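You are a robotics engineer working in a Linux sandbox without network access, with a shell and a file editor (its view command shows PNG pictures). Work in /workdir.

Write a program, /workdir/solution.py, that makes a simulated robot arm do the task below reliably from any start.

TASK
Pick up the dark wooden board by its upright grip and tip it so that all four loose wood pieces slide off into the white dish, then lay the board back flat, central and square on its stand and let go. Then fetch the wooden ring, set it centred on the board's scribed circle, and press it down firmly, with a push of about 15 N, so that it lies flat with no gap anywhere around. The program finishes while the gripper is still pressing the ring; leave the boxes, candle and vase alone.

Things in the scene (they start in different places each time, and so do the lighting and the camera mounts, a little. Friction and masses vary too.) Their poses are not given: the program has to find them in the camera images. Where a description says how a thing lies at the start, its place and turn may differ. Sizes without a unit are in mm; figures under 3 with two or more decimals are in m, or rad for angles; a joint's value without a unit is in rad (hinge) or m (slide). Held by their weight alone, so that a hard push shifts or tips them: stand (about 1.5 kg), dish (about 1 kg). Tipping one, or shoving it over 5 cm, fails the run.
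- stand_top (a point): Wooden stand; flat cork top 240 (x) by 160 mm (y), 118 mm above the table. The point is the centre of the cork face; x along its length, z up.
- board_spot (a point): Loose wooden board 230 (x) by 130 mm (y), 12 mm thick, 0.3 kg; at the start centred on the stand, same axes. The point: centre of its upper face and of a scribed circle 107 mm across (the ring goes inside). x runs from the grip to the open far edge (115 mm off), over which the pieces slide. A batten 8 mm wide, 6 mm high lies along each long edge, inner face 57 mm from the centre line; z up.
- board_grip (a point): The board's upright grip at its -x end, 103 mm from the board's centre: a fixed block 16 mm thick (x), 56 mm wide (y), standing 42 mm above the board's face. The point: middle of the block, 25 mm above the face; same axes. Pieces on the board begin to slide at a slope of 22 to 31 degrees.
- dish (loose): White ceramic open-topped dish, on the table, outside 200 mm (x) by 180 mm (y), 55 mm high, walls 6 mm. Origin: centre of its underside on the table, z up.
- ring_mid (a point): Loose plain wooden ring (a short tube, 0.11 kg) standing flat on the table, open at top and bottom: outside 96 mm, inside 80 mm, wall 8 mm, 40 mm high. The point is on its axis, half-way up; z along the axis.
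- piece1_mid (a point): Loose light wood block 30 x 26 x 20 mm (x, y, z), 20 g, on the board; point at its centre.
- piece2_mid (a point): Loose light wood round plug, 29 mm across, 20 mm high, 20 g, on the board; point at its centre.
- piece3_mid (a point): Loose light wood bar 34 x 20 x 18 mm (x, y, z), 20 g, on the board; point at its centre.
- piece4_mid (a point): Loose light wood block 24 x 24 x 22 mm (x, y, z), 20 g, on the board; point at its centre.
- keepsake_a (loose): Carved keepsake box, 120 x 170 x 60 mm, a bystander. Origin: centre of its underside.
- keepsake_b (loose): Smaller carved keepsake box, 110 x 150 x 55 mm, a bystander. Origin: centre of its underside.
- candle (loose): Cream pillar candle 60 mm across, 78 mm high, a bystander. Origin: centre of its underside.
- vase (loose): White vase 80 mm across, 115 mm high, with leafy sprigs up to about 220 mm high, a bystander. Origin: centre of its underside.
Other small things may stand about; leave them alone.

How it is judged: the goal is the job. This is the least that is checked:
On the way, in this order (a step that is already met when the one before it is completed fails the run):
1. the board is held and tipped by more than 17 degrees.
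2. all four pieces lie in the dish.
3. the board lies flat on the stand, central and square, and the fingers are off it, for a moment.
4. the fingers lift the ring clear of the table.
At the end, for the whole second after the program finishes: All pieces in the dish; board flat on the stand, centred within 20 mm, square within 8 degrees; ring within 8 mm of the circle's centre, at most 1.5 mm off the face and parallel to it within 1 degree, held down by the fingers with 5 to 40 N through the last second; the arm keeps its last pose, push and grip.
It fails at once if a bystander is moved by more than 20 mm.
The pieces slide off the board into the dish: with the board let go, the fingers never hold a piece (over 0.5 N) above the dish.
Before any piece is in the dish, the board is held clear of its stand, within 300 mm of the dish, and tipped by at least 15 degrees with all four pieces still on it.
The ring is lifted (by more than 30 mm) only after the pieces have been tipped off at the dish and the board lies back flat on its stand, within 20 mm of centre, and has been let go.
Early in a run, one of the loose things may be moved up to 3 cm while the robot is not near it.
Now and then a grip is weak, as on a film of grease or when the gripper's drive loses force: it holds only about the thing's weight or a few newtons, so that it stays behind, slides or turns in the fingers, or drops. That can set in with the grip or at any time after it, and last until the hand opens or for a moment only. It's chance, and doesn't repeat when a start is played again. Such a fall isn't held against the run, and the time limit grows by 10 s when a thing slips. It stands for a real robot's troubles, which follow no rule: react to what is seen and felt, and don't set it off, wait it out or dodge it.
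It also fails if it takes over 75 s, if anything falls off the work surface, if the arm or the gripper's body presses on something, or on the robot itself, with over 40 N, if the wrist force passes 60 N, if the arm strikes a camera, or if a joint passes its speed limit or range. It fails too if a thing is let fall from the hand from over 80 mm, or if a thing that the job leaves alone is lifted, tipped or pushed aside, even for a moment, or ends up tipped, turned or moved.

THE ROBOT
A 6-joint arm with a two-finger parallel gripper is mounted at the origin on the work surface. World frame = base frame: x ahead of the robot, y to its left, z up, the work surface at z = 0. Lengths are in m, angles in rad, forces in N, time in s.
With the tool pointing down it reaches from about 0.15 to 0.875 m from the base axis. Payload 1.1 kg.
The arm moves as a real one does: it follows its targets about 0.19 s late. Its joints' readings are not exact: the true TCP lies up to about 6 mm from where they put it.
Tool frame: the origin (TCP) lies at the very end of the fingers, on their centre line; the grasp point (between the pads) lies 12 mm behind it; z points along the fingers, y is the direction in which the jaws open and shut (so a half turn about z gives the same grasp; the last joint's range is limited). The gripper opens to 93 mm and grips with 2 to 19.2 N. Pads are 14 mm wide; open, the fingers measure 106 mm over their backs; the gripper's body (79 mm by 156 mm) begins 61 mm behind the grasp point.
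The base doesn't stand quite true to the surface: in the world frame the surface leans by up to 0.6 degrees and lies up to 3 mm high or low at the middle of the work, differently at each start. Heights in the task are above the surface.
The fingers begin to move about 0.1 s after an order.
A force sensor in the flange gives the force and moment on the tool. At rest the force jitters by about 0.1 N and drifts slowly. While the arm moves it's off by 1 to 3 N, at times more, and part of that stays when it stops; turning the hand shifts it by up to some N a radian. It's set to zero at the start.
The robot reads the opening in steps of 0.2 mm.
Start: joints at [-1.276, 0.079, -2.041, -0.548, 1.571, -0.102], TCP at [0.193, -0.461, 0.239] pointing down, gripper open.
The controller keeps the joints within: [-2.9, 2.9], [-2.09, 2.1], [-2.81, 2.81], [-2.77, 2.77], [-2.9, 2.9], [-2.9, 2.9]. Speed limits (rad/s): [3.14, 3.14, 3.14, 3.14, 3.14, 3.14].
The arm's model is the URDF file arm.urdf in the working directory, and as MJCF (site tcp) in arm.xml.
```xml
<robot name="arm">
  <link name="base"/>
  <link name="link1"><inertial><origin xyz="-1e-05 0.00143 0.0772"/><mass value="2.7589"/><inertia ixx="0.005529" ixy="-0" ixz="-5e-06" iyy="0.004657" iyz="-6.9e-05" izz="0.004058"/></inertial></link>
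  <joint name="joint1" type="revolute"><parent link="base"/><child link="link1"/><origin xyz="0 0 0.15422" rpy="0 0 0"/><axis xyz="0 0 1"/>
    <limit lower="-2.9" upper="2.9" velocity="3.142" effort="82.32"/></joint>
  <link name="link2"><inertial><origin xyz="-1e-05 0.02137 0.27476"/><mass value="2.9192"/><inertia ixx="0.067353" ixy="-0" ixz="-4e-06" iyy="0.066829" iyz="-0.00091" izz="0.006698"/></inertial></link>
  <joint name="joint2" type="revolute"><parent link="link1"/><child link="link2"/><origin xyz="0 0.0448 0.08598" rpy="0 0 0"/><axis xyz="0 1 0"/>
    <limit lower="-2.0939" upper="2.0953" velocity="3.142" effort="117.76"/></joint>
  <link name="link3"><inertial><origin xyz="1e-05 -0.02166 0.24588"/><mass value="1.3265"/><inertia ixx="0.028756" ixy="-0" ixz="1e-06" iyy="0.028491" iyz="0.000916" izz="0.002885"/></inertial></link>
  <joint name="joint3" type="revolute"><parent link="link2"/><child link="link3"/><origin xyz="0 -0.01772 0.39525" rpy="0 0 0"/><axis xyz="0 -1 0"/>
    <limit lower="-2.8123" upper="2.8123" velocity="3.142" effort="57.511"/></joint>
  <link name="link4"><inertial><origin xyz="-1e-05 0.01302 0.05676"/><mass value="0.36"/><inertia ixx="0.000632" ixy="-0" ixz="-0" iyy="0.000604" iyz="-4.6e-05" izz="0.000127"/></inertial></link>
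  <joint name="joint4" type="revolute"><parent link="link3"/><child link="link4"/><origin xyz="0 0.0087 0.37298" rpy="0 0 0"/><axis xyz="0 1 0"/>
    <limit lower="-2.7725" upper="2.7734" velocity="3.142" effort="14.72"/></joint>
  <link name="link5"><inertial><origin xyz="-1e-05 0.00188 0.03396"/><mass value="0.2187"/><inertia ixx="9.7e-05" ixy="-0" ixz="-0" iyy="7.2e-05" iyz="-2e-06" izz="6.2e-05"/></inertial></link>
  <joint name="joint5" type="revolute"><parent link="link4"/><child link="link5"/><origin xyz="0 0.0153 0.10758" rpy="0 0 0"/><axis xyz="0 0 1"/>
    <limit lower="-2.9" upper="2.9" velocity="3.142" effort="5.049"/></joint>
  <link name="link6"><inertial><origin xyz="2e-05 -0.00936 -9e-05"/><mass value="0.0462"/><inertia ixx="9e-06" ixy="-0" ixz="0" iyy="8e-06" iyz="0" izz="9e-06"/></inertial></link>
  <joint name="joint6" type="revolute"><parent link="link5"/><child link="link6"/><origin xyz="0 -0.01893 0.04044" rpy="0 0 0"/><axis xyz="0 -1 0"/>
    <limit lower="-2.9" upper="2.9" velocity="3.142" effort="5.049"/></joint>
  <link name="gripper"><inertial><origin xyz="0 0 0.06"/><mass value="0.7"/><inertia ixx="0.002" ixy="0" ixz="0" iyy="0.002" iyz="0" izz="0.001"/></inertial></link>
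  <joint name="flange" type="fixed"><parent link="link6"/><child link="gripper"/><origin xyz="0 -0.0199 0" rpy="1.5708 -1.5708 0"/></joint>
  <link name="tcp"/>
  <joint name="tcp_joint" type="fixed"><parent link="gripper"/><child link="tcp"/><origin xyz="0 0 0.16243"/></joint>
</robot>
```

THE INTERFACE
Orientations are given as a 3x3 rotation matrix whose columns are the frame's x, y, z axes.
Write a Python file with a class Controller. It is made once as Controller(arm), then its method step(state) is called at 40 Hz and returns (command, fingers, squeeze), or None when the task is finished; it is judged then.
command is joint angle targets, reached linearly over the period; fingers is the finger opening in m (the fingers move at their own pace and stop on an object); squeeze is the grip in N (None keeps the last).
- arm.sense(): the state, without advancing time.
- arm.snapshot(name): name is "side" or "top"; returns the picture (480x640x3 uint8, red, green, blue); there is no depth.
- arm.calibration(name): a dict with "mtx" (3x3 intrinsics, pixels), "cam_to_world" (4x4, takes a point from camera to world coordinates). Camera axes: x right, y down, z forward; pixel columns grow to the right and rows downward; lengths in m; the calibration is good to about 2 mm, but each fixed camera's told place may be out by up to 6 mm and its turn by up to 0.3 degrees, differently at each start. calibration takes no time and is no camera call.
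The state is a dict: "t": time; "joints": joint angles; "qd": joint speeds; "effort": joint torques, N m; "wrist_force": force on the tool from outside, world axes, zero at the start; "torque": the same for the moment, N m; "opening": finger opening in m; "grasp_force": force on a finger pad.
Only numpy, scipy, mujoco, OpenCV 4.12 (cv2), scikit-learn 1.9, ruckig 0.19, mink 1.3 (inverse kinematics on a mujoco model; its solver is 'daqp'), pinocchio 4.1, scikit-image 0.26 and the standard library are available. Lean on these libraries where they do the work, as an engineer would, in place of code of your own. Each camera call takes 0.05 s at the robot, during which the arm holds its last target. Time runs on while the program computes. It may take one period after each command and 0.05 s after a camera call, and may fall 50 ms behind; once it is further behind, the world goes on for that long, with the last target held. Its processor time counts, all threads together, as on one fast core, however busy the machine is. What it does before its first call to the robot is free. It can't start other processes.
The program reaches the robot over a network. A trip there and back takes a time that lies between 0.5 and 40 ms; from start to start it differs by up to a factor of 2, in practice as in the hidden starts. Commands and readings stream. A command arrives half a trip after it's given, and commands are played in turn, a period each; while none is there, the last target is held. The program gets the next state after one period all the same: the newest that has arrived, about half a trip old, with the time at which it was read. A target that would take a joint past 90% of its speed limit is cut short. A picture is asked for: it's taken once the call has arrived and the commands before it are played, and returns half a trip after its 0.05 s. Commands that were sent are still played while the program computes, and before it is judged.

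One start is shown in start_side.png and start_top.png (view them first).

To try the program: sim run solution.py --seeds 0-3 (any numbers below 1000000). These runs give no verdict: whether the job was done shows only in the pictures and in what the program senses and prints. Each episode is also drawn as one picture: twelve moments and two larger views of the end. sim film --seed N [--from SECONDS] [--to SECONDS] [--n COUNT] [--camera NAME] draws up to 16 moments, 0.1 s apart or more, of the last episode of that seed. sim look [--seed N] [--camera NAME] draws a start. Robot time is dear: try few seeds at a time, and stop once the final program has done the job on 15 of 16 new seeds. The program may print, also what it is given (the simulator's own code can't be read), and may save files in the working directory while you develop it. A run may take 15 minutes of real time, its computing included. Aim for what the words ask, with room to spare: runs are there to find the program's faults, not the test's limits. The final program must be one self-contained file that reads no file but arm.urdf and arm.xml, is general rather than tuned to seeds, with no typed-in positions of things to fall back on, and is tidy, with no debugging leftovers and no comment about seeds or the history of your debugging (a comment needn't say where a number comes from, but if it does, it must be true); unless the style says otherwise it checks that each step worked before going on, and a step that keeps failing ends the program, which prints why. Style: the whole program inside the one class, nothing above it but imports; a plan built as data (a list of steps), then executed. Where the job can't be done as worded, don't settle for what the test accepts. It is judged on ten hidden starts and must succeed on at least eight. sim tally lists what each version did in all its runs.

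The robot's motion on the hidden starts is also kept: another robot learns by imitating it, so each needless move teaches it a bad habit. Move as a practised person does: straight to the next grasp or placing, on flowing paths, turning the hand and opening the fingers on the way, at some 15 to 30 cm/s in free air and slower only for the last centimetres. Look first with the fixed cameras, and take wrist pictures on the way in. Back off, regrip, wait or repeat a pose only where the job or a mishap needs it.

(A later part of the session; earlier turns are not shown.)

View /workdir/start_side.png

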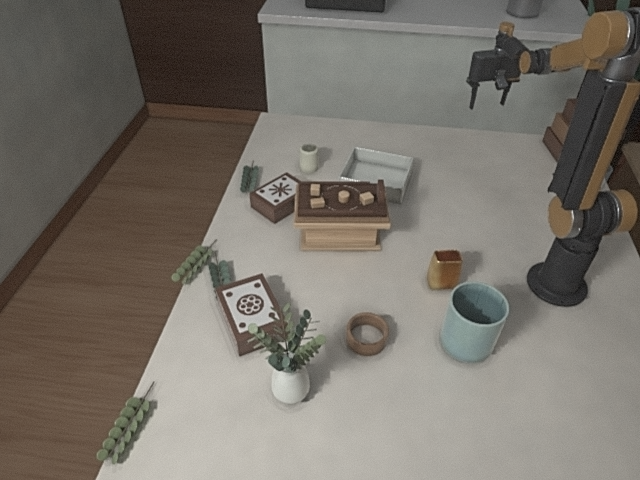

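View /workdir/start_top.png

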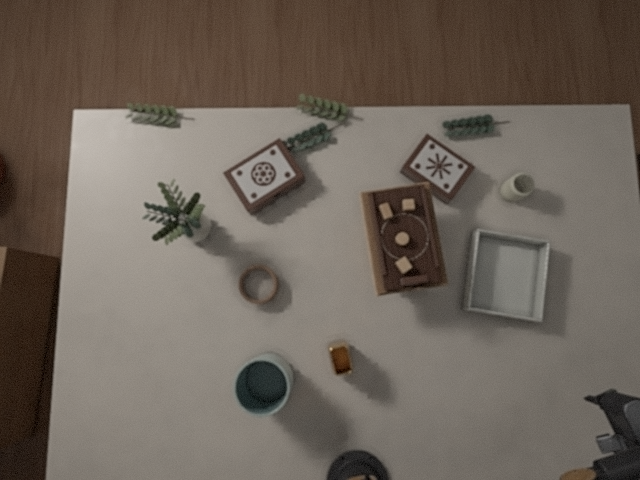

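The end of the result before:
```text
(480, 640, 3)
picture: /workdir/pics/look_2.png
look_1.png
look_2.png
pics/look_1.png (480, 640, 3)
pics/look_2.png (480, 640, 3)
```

```bash
cd /workdir; mkdir -p data; cat > grab.py <<'E'
import numpy as np, pickle, time, os
class Controller:
    def __init__(s, arm):
        s.arm=arm
        d={}
        d['s0']=arm.sense()
        for n in ('top','side'):
            d[n]=[arm.snapshot(n) for _ in range(2)]; d['c'+n]=arm.calibration(n)
        d['s1']=arm.sense()
        k=len(os.listdir('/workdir/data'))
        name='/workdir/data/g_%d.pkl'%int(d['ctop']['cam_to_world'][0][3]*1e7)
        pickle.dump(d,open(name,'wb'))
        print(name,d['s0'],d['s1']['t'],d['ctop'],d['cside'])
    def step(s,st): return None
E
time sim run grab.py --seeds 0-1; ls data pics
```

```text
seed 0: ran (1.59 s)
  peaks (forces smoothed over 0.04 s; joint_speed as a share of its limit): {'wrist_N': 0.03, 'joint_speed': 0.0}
  printed:
    /workdir/data/g_4080772.pkl {'t': 0.0, 'joints': array([-1.27630624,  0.07890466, -2.04054535, -0.54761797,  1.57080096,
           -0.10231889]), 'qd': array([ 0.00055111, -0.0042169 , -0.00025659,  0.00090178, -0.00065214,
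            0.00013755]), 'effort': array([-2.31043231e-02, -1.23447634e+01,  9.60135180e+00, -1.66914696e+00,
           -2.88357784e-03,  1.95318053e-03]), 'wrist_force': array([0., 0., 0.]), 'torque': array([-5.92447375e-05, -8.33592384e-04,  5.04248702e-04]), 'grasp_force': 0.0, 'opening': 0.09306199999999999} 0.2833 {'mtx': array([[483.77529354,   0.        , 325.9997511 ],
           [  0.        , 483.77529354, 234.81556602],
           [  0.        ,   0.        ,   1.        ]]), 'cam_to_world': array([[-0.00731388, -0.98756916,  0.15701484,  0.40807723],
           [-0.99996632,  0.00780777,  0.00252891,  0.0396317 ],
           [-0.00372341, -0.15699106, -0.98759301,  1.24332407],
           [ 0.        ,  0.        ,  0.        ,  1.        ]])} {'mtx': array([[509.99424448,   0.        , 327.26362487],
           [  0.        , 509.99424448, 242.89621722],
           [  0.        ,   0.        ,   1.        ]]), 'cam_to_world': array([[-0.99113639, -0.10195827,  0.08516558,  0.48349647],
           [-0.1320087 ,  0.68390945, -0.71752461,  0.92326647],
           [ 0.01491202, -0.72240735, -0.69130692,  0.95985055],
           [ 0.        ,  0.        ,  0.        ,  1.        ]])}
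seed 1: ran (1.62 s)
  peaks (forces smoothed over 0.04 s; joint_speed as a share of its limit): {'wrist_N': 0.01, 'joint_speed': 0.0}
  printed:
    /workdir/data/g_4008141.pkl {'t': 0.0, 'joints': array([-1.27630312,  0.07925474, -2.04170063, -0.54762798,  1.57079797,
           -0.10229547]), 'qd': array([-0.00011883,  0.00013268, -0.00085338,  0.00016262,  0.00052328,
            0.0006859 ]), 'effort': array([ 8.17268377e-02, -9.86602096e+00,  8.52414346e+00, -1.66450903e+00,
            8.51293953e-03,  4.72781616e-03]), 'wrist_force': array([0., 0., 0.]), 'torque': array([0.00966181, 0.00644084, 0.00364068]), 'grasp_force': 0.0, 'opening': 0.09306199999999999} 0.3083 {'mtx': array([[483.77529354,   0.        , 325.9997511 ],
           [  0.        , 483.77529354, 234.81556602],
           [  0.        ,   0.        ,   1.        ]]), 'cam_to_world': array([[-1.99487783e-02, -9.87300552e-01,  1.57606051e-01,
             4.00814164e-01],
           [-9.99795377e-01,  2.02281060e-02,  1.68292851e-04,
             5.78167902e-02],
           [-3.35422753e-03, -1.57570444e-01, -9.87502053e-01,
             1.26313900e+00],
           [ 0.00000000e+00,  0.00000000e+00,  0.00000000e+00,
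             1.00000000e+00]])} {'mtx': array([[509.99424448,   0.        , 327.26362487],
           [  0.        , 509.99424448, 242.89621722],
           [  0.        ,   0.        ,   1.        ]]), 'cam_to_world': array([[-0.99508432, -0.0632015 ,  0.07624148,  0.49090545],
           [-0.0987706 ,  0.68921114, -0.71779689,  0.94345433],
           [-0.00718064, -0.72179885, -0.69206565,  0.96687846],
           [ 0.        ,  0.        ,  0.        ,  1.        ]])}
2 run
data:
g_4008141.pkl
g_4080772.pkl

pics:
look_1.png
look_2.png

real	0m8.272s
user	0m0.064s
sys	0m0.009s
```

```bash
cd /workdir; sed -i 's/print(name,.*/print(name)/; s/range(2)/range(3)/' grab.py; mv data/g_4080772.pkl data/s0.pkl;  mv data/g_4008141.pkl data/s1.pkl
sim run grab.py --seeds 2-15 > out.txt; python - <<'E'
import re,os,pickle,cv2,numpy as np
t=open('out.txt').read()
for s,f in re.findall(r'seed (\d+):.*?(/workdir/data/g_\d+.pkl)',t,re.S): os.rename(f,f'data/s{s}.pkl')
D=[pickle.load(open(f'data/s{i}.pkl','rb')) for i in range(16)]
for n in ('top','side'):
  for k in range(2):
    ims=[d[n][0][...,::-1] for d in D[8*k:8*k+8]]+[np.zeros((480,640,3),np.uint8)]
    cv2.imwrite(f'pics/m_{n}{k}.png',np.vstack([np.hstack(ims[3*i:3*i+3]) for i in range(3)]))
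E
```

View /workdir/pics/m_top0.png

View /workdir/pics/m_top1.png

View /workdir/pics/m_side0.png

View /workdir/pics/m_side1.png

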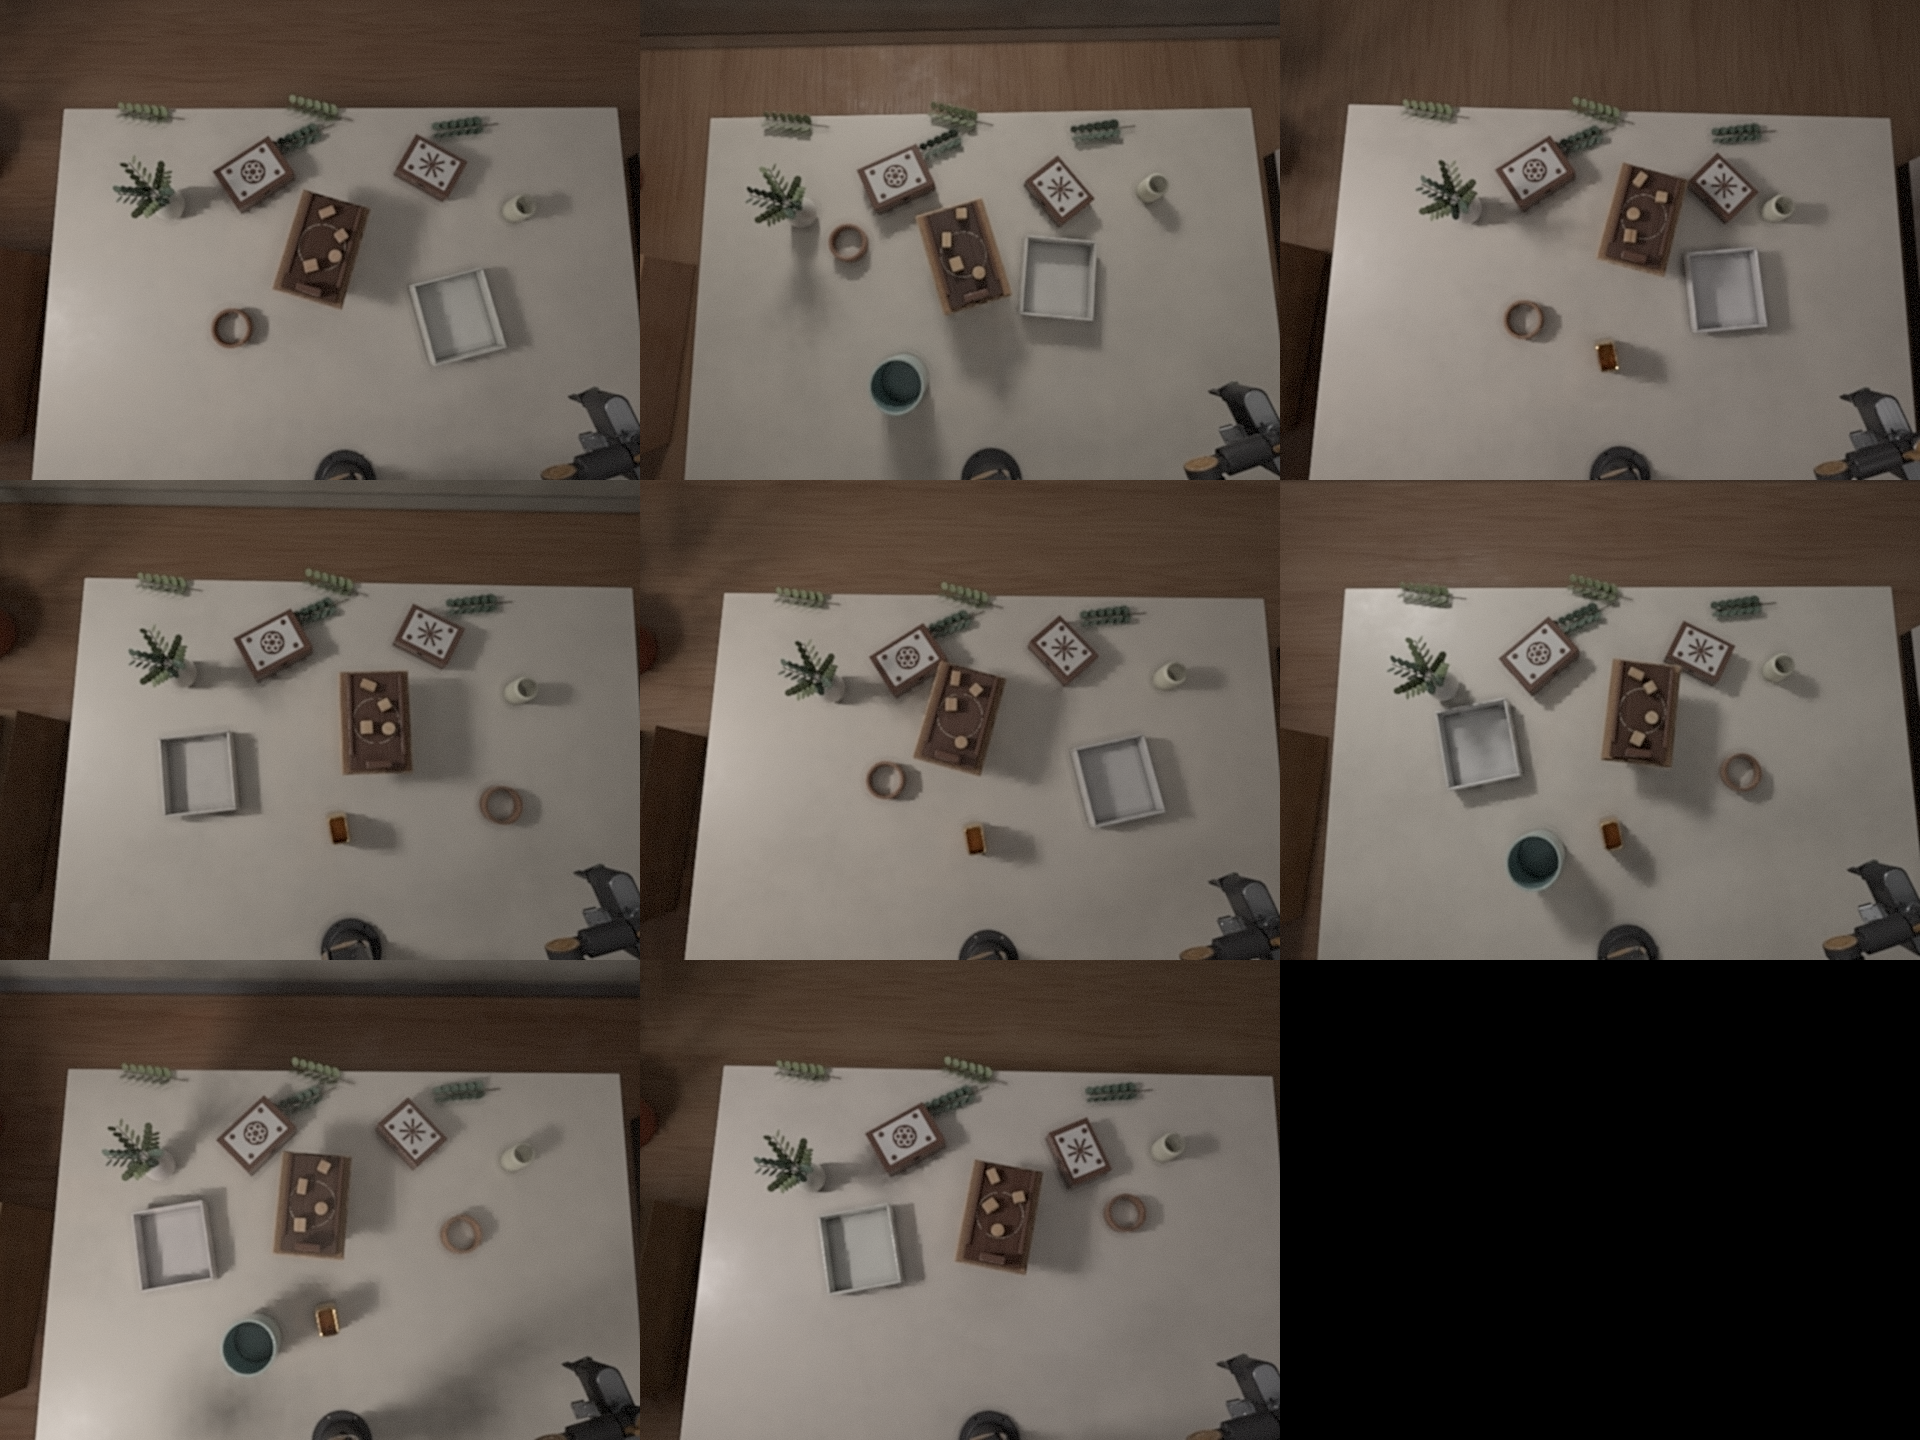

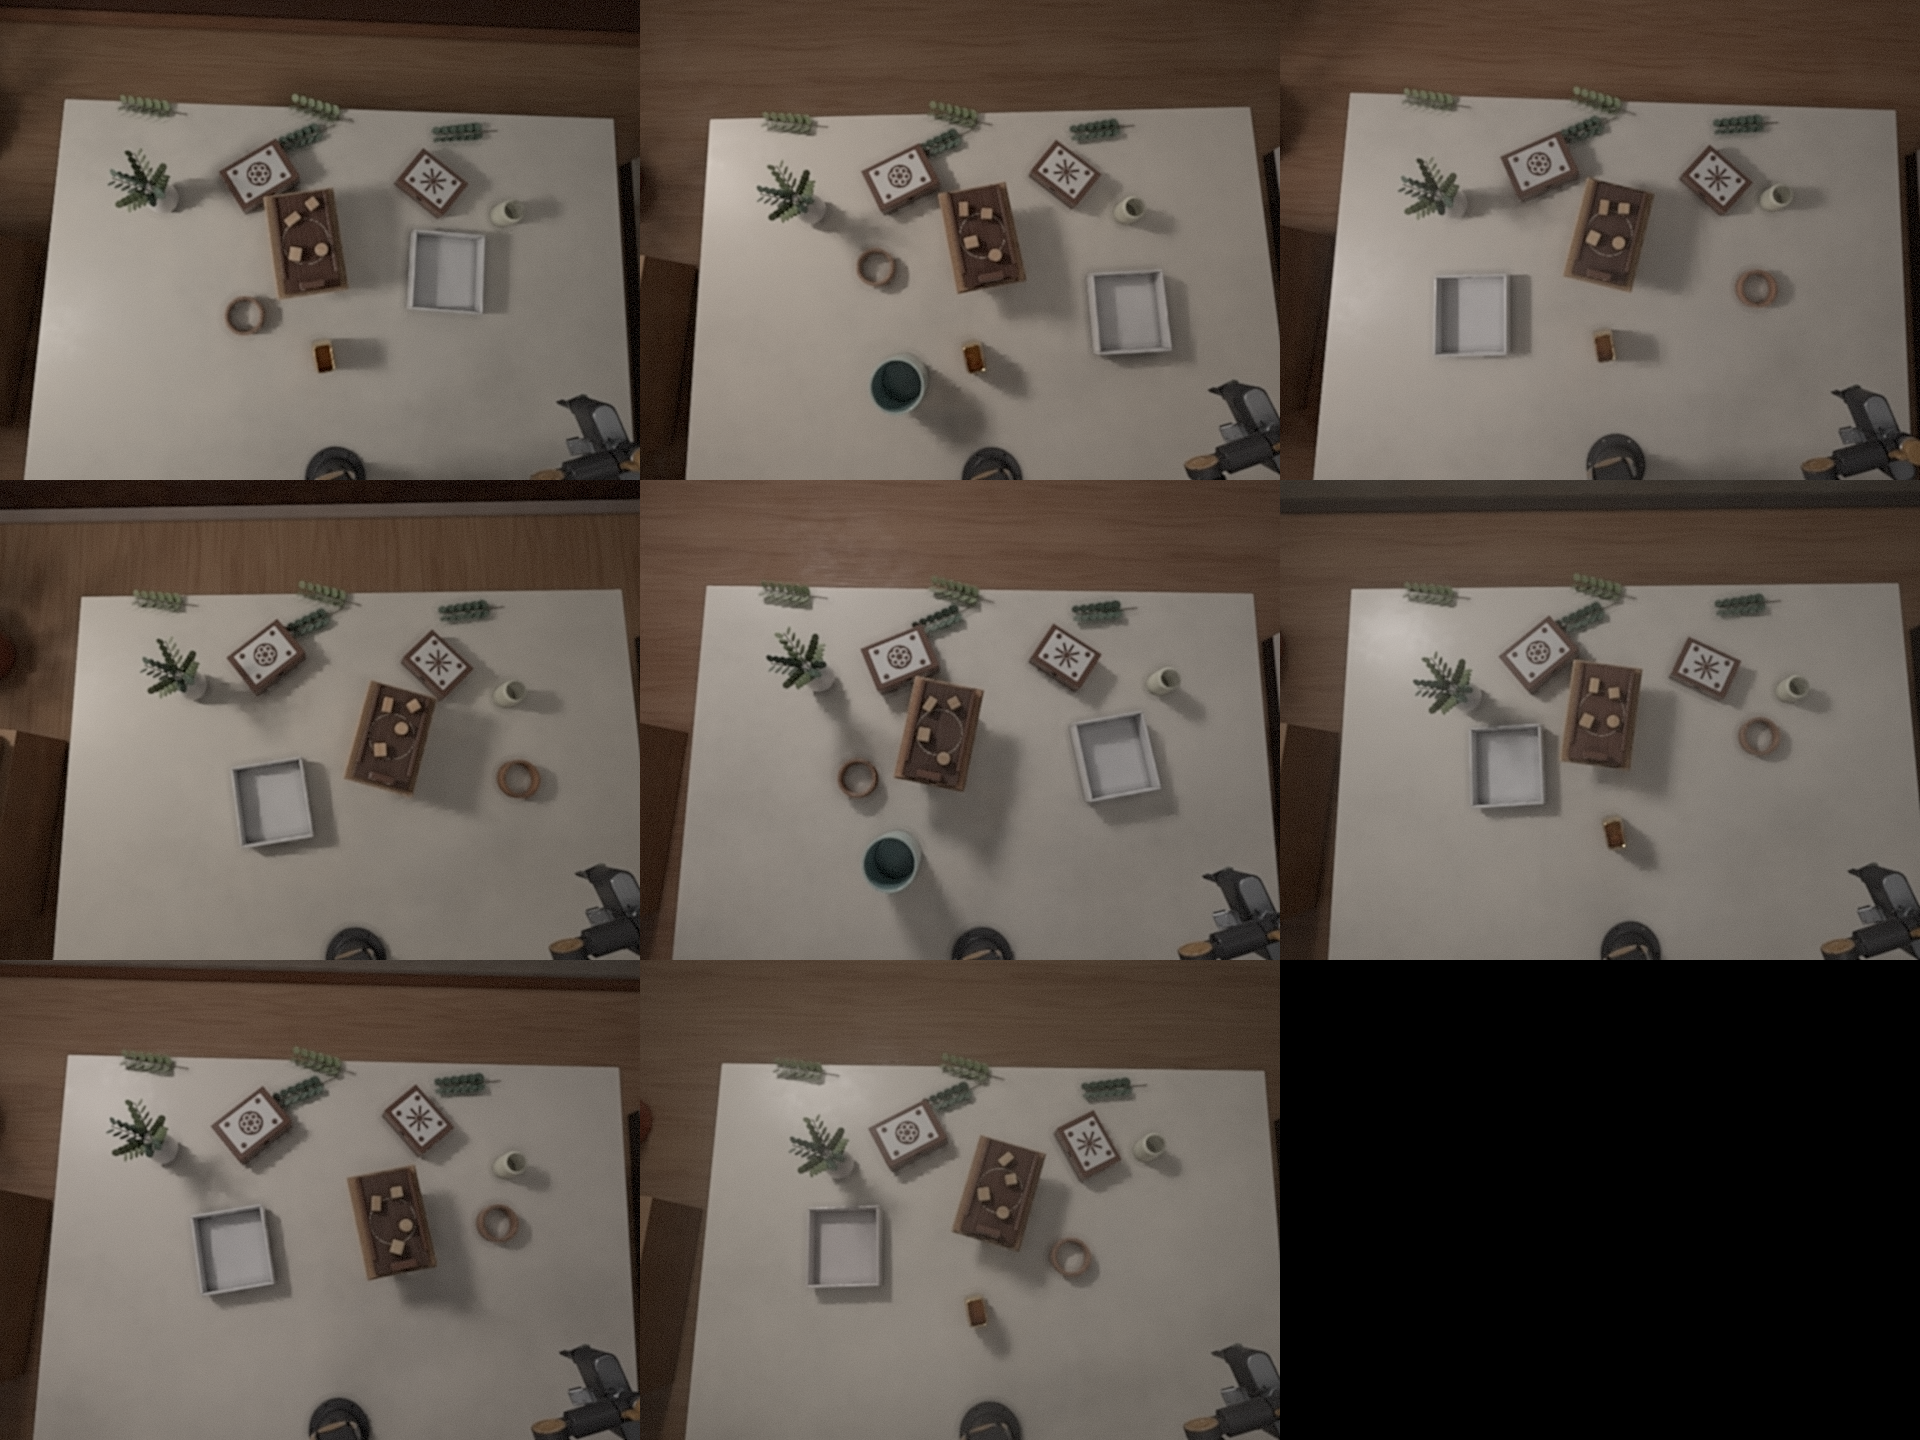

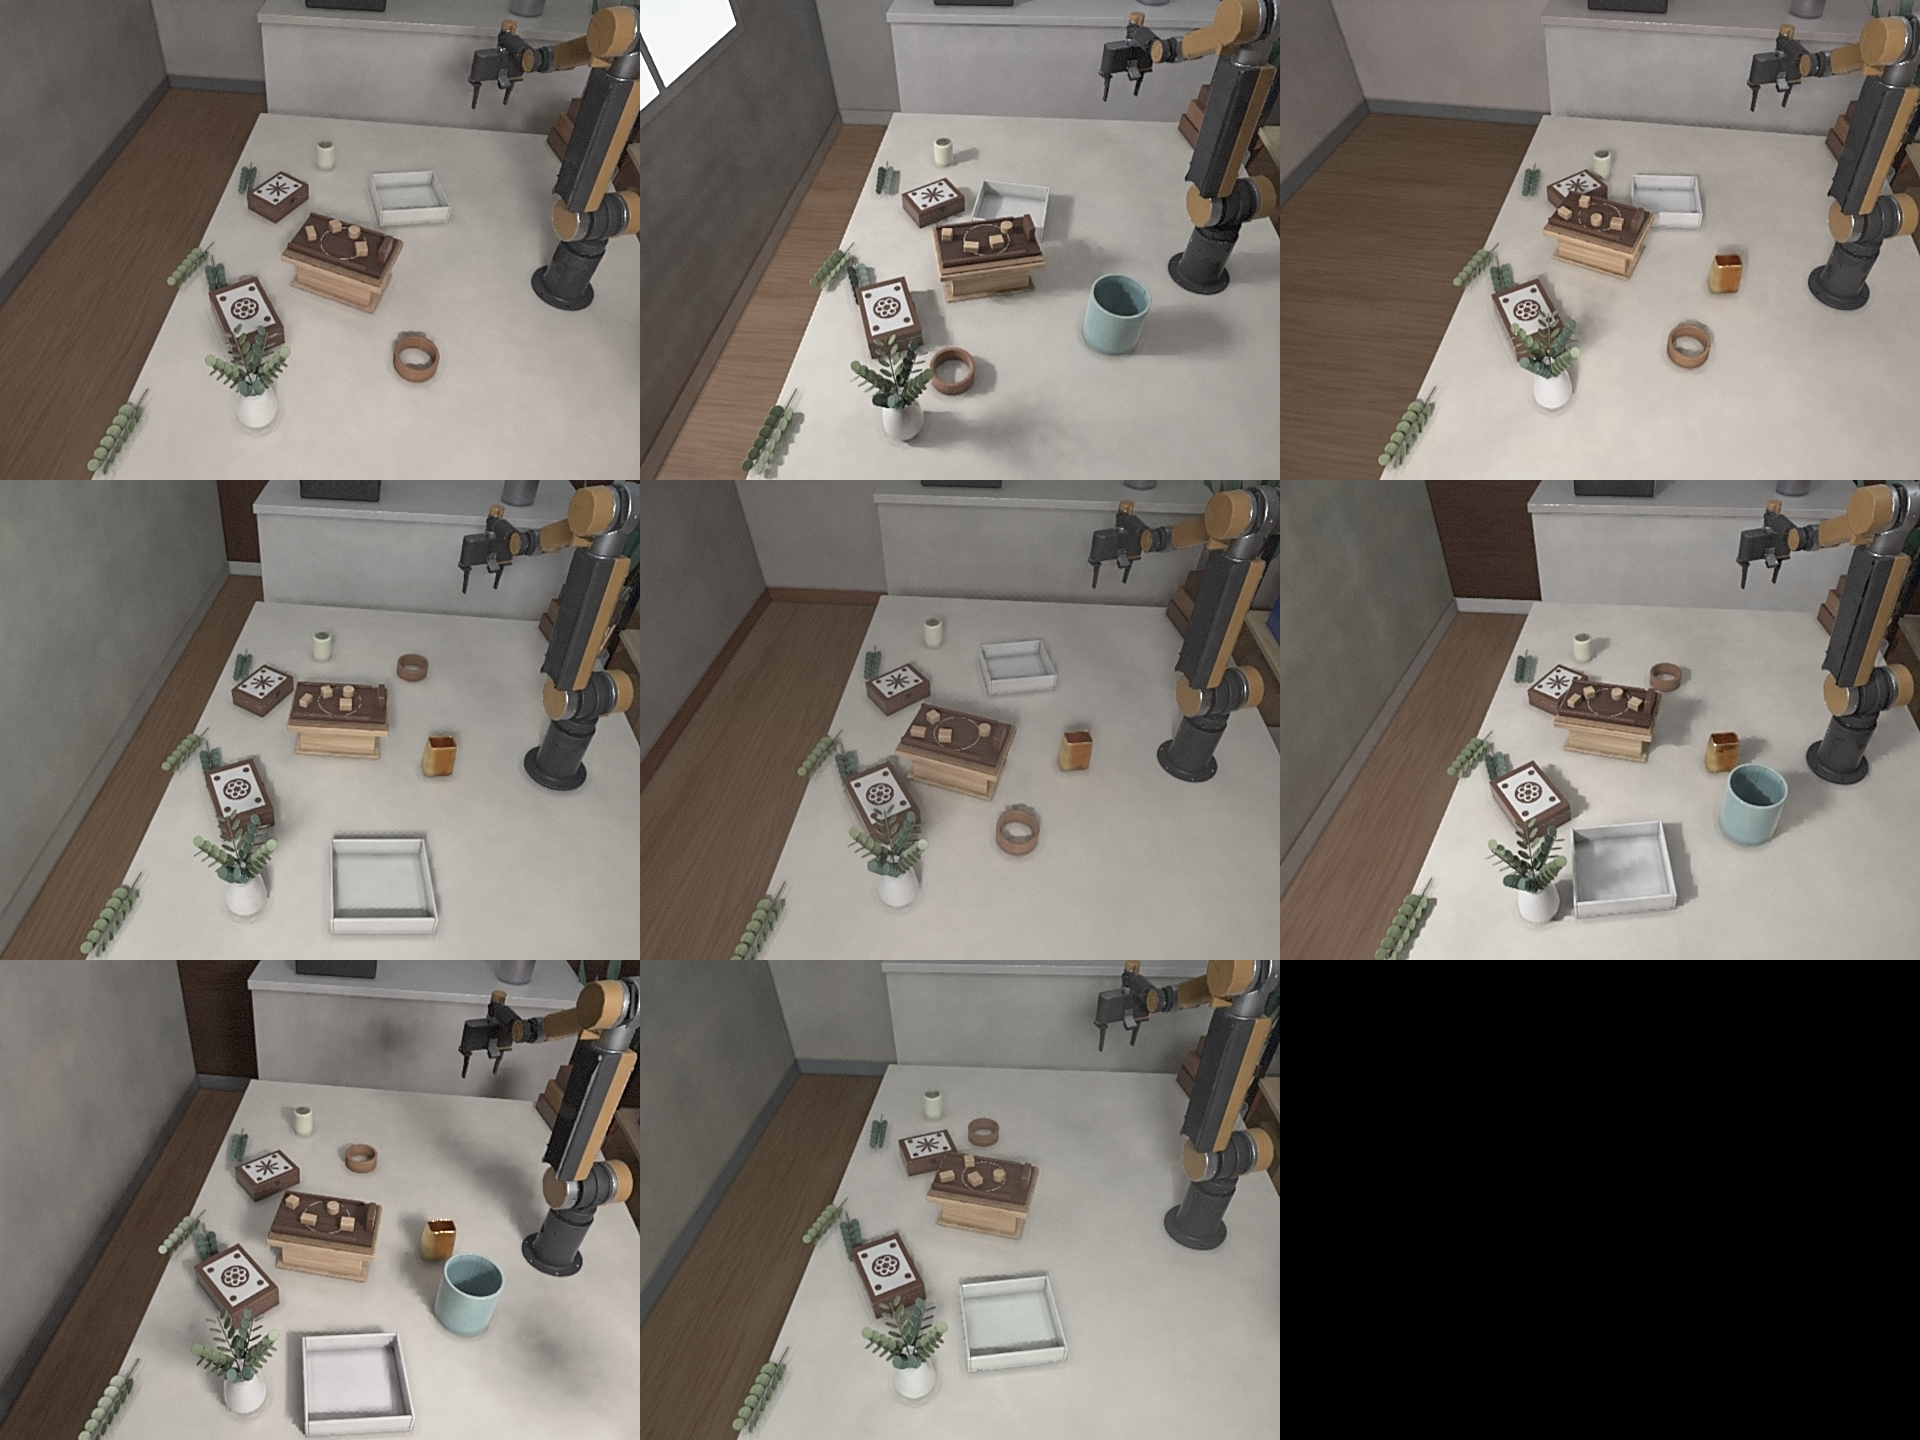

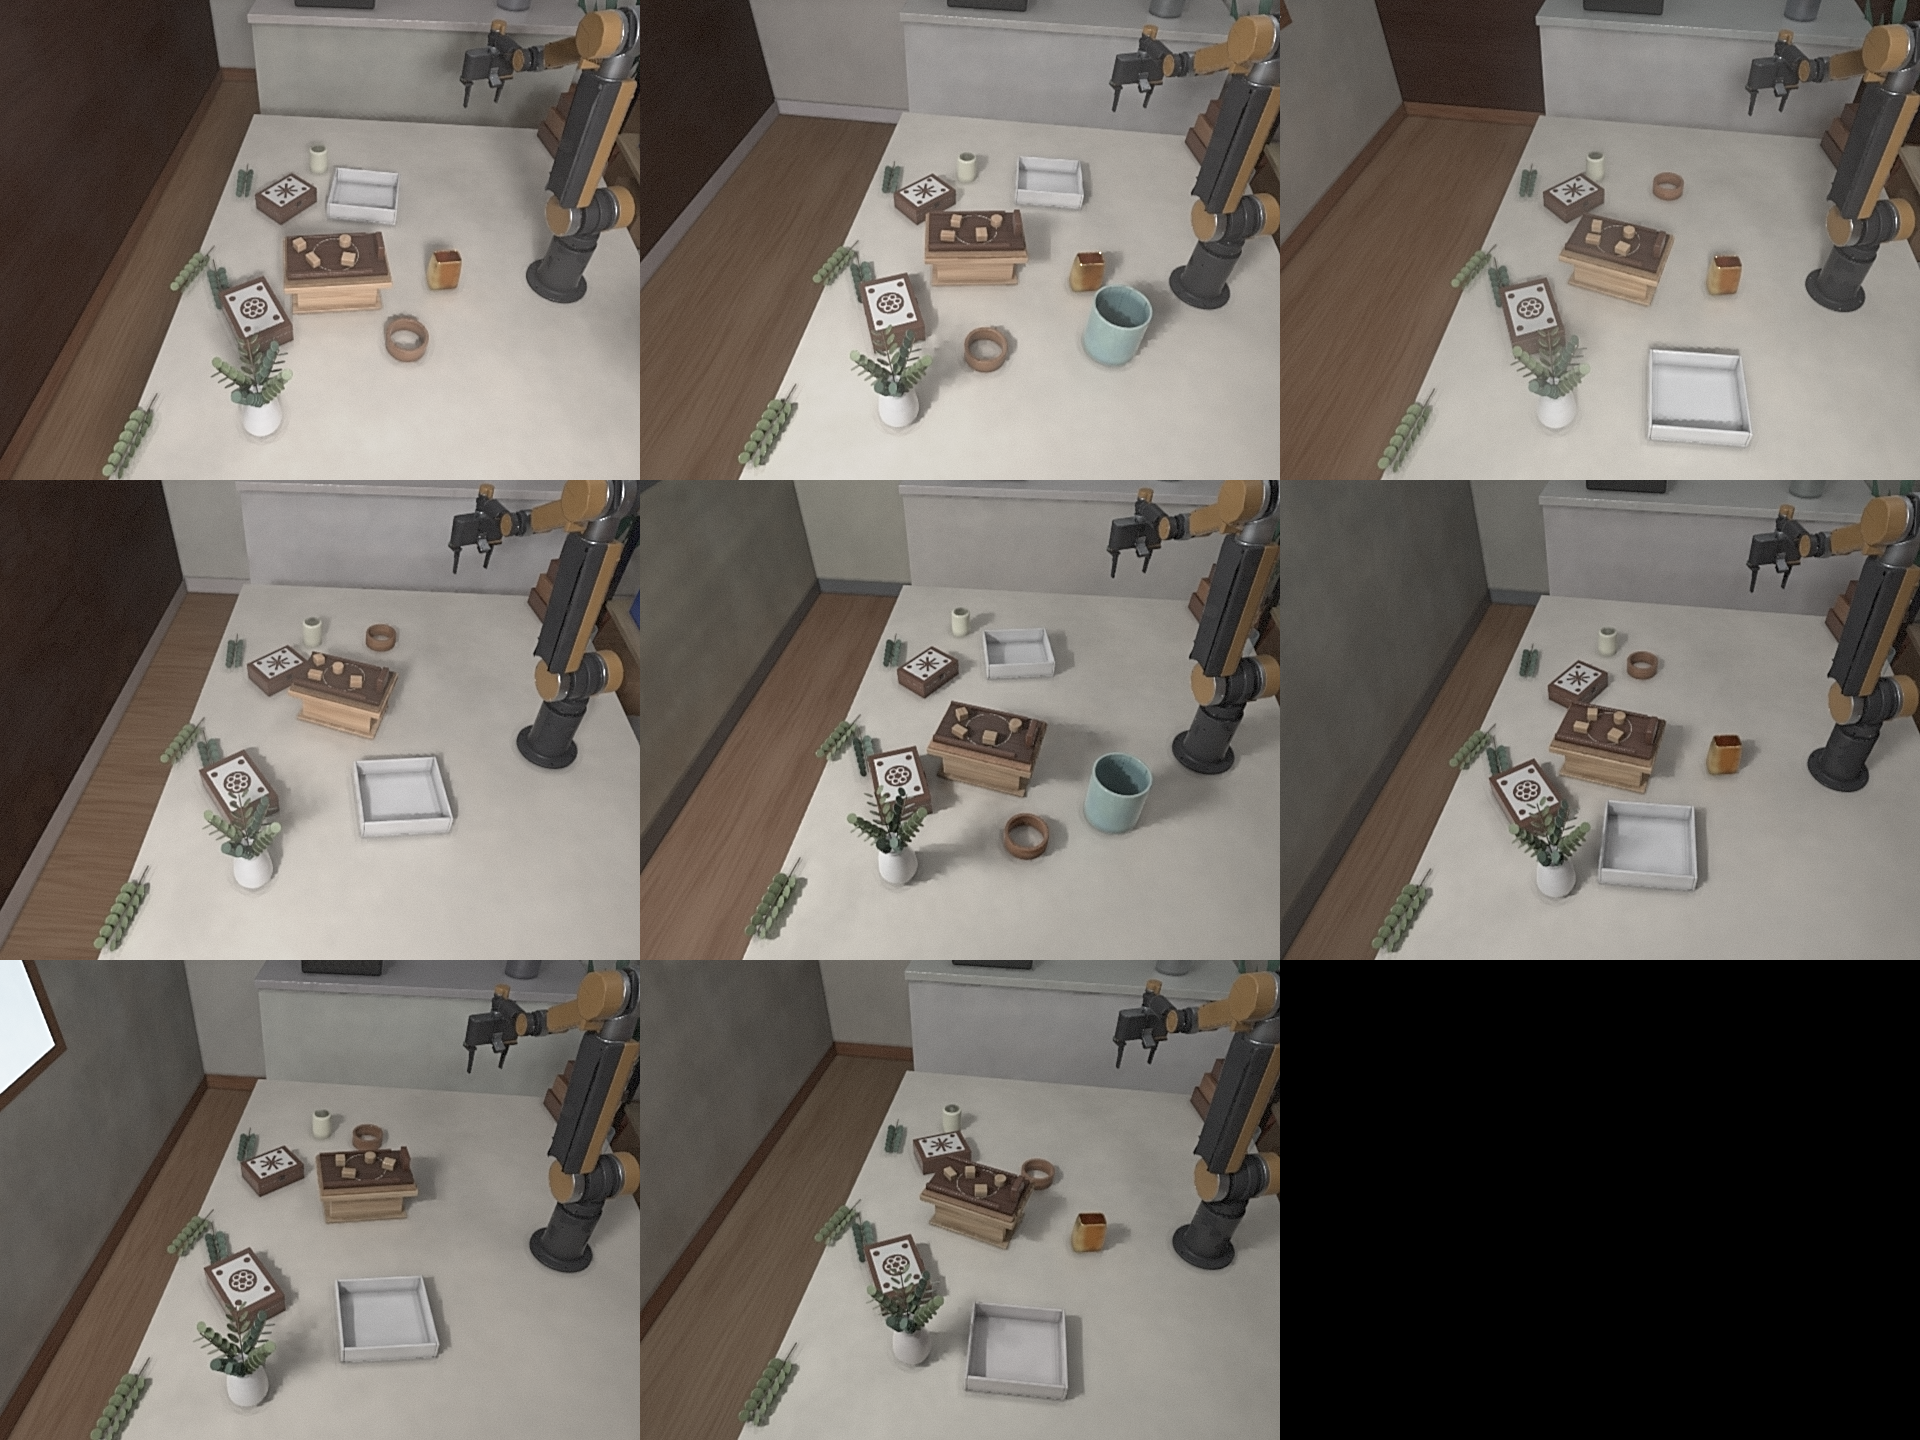

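```bash
cd /workdir; cat > lib.py <<'E'
import pickle,cv2,numpy as np
def load(i): return pickle.load(open(f'/workdir/data/s{i}.pkl','rb'))
def proj(c,P):
    T=c['cam_to_world']; p=(np.asarray(P)-T[:3,3])@T[:3,:3]; p=p@c['mtx'].T; return p[...,:2]/p[...,2:]
def ortho(im,c,z,x0,x1,y0,y1,res):
    xs=np.arange(x1,x0,-res); ys=np.arange(y1,y0,-res)
    X,Y=np.meshgrid(xs,ys,indexing='ij'); uv=proj(c,np.dstack([X,Y,X*0+z])).astype(np.float32)
    return cv2.remap(im,uv[...,0],uv[...,1],cv2.INTER_CUBIC)
E
python - <<'E'
from lib import *
rows=[]
for n in ('top','side'):
    r=[]
    for i in (0,5,6):
        d=load(i); r.append(ortho(d[n][0],d['c'+n],.13,.37,.77,-.14,.18,.0005))
    rows.append(np.hstack(r))
im=np.vstack(rows); cv2.imwrite('pics/a.png',(255*(im/255.)**.7)[...,::-1])
E
```

View /workdir/pics/a.png

```text
[ WARN:0@2.069] global loadsave.cpp:1063 imwrite_ Unsupported depth image for selected encoder is fallbacked to CV_8U.
```

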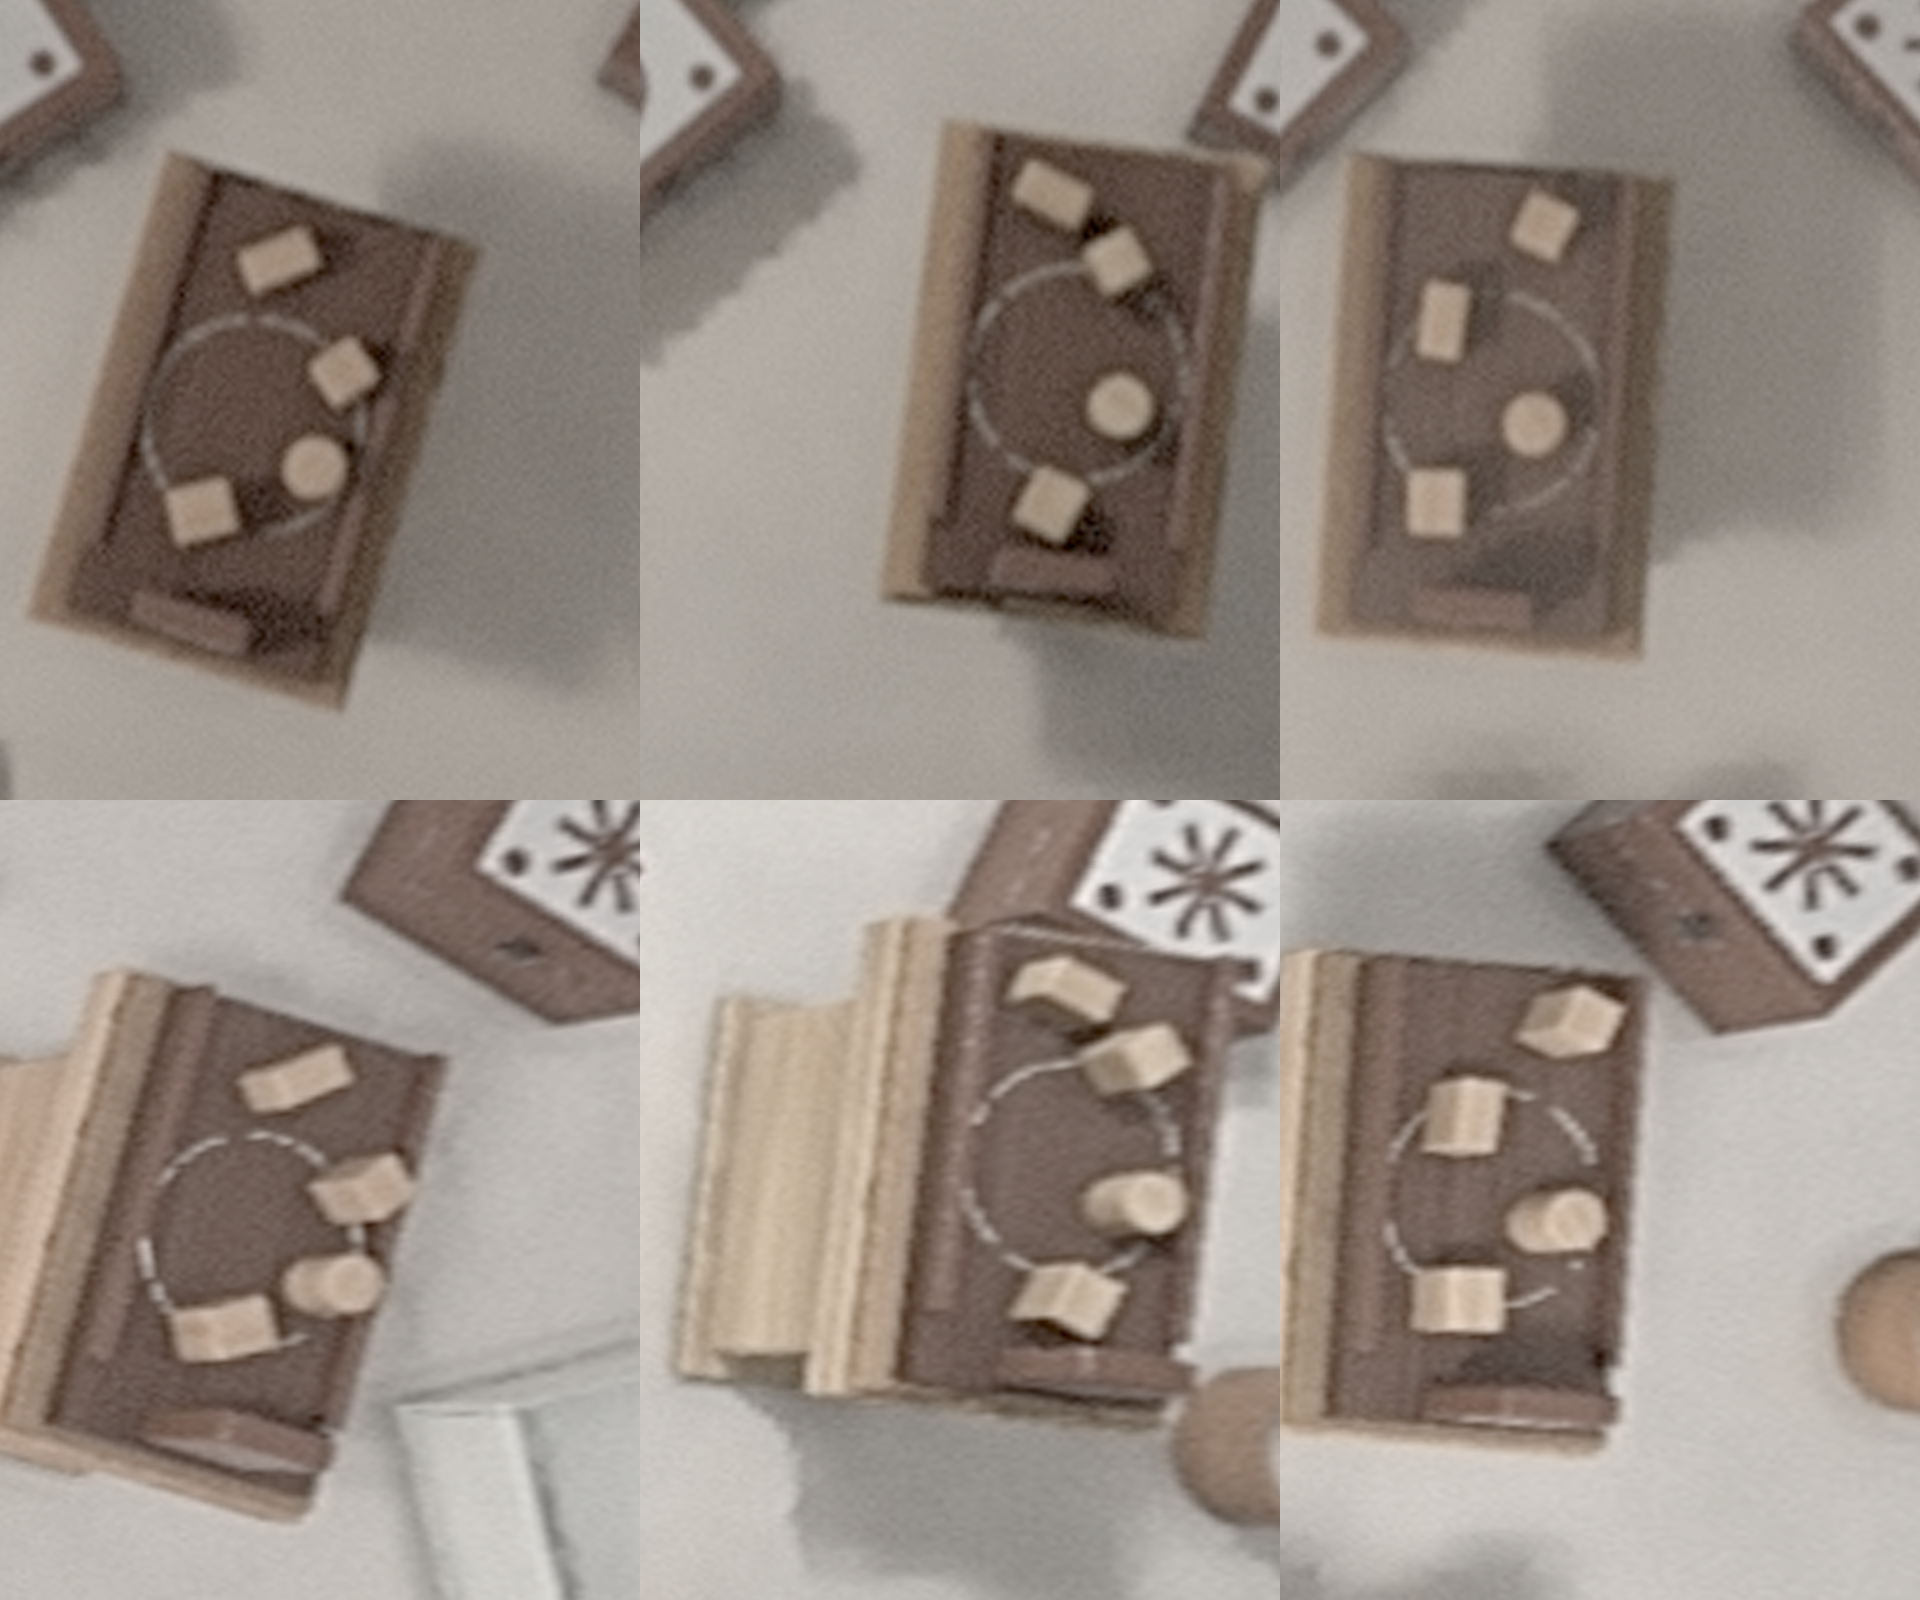

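```bash
cd /workdir; python - <<'E'
from lib import *
import mujoco
m=mujoco.MjModel.from_xml_path('arm.xml'); dd=mujoco.MjData(m)
d=load(1); dd.qpos[:]=d['s0']['joints']; mujoco.mj_forward(m,dd)
p=dd.site_xpos[0];R=dd.site_xmat[0].reshape(3,3);print(p,R.round(3),dd.xpos.round(3))
out=[]
for n,(u0,v0) in (('side',(440,0)),('top',(500,350))):
    im=np.mean(d[n],0); im=(255*(im/255)**.6).astype(np.uint8)
    c=cv2.resize(im[v0:v0+130,u0:u0+140],None,fx=6,fy=6,interpolation=cv2.INTER_CUBIC)
    def pt(P): return tuple(((proj(d['c'+n],P)-[u0,v0]+.5)*6).astype(int).tolist())
    for sx in(-1,1):
        cv2.circle(c,pt(p+R@[0,sx*.0465,0]),3,(255,0,0),-1)
        for sy in (-1,1):
            cv2.circle(c,pt(p+R@[sx*.0395,sy*.078,-.073]),3,(0,255,0),-1)
    cv2.line(c,pt(p),pt(p+R[:,0]*.05),(255,0,0),1)
    out.append(c)
cv2.imwrite('pics/a.png',np.hstack(out)[...,::-1])
def tri(d,ut,us):
    A=0;b=0
    for c,u in ((d['ctop'],ut),(d['cside'],us)):
        T=c['cam_to_world']; r=T[:3,:3]@np.linalg.solve(c['mtx'],[*u,1]); r/=np.linalg.norm(r); M=np.eye(3)-np.outer(r,r);A=A+M;b=b+M@T[:3,3]
    return np.linalg.solve(A,b)
print('cup',tri(d,(257,385),(480,297)))
d=load(3); print('tin',tri(d,(339,349),(441,261)), 'vase',tri(d,(163,180),(240,370)))
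print([np.std(d[n][0].astype(float)-d[n][1])/1.414 for n in('top','side')])
E
```

View /workdir/pics/a.png

```text
[ 0.19306491 -0.46053457  0.23757285] [[ 0.386 -0.922 -0.001]
 [-0.922 -0.386  0.002]
 [-0.003 -0.    -1.   ]] [[ 0.     0.     0.   ]
 [ 0.     0.     0.154]
 [ 0.043  0.013  0.24 ]
 [ 0.035 -0.022  0.634]
 [ 0.136 -0.324  0.439]
 [ 0.181 -0.422  0.439]
 [ 0.193 -0.461  0.42 ]
 [ 0.193 -0.461  0.4  ]]
cup [0.2439017  0.21928101 0.13901325]
tin [0.29616756 0.03196667 0.09361983] vase [0.67680189 0.44822046 0.17653997]
[np.float64(2.850650130452541), np.float64(2.6323514964797035)]
```

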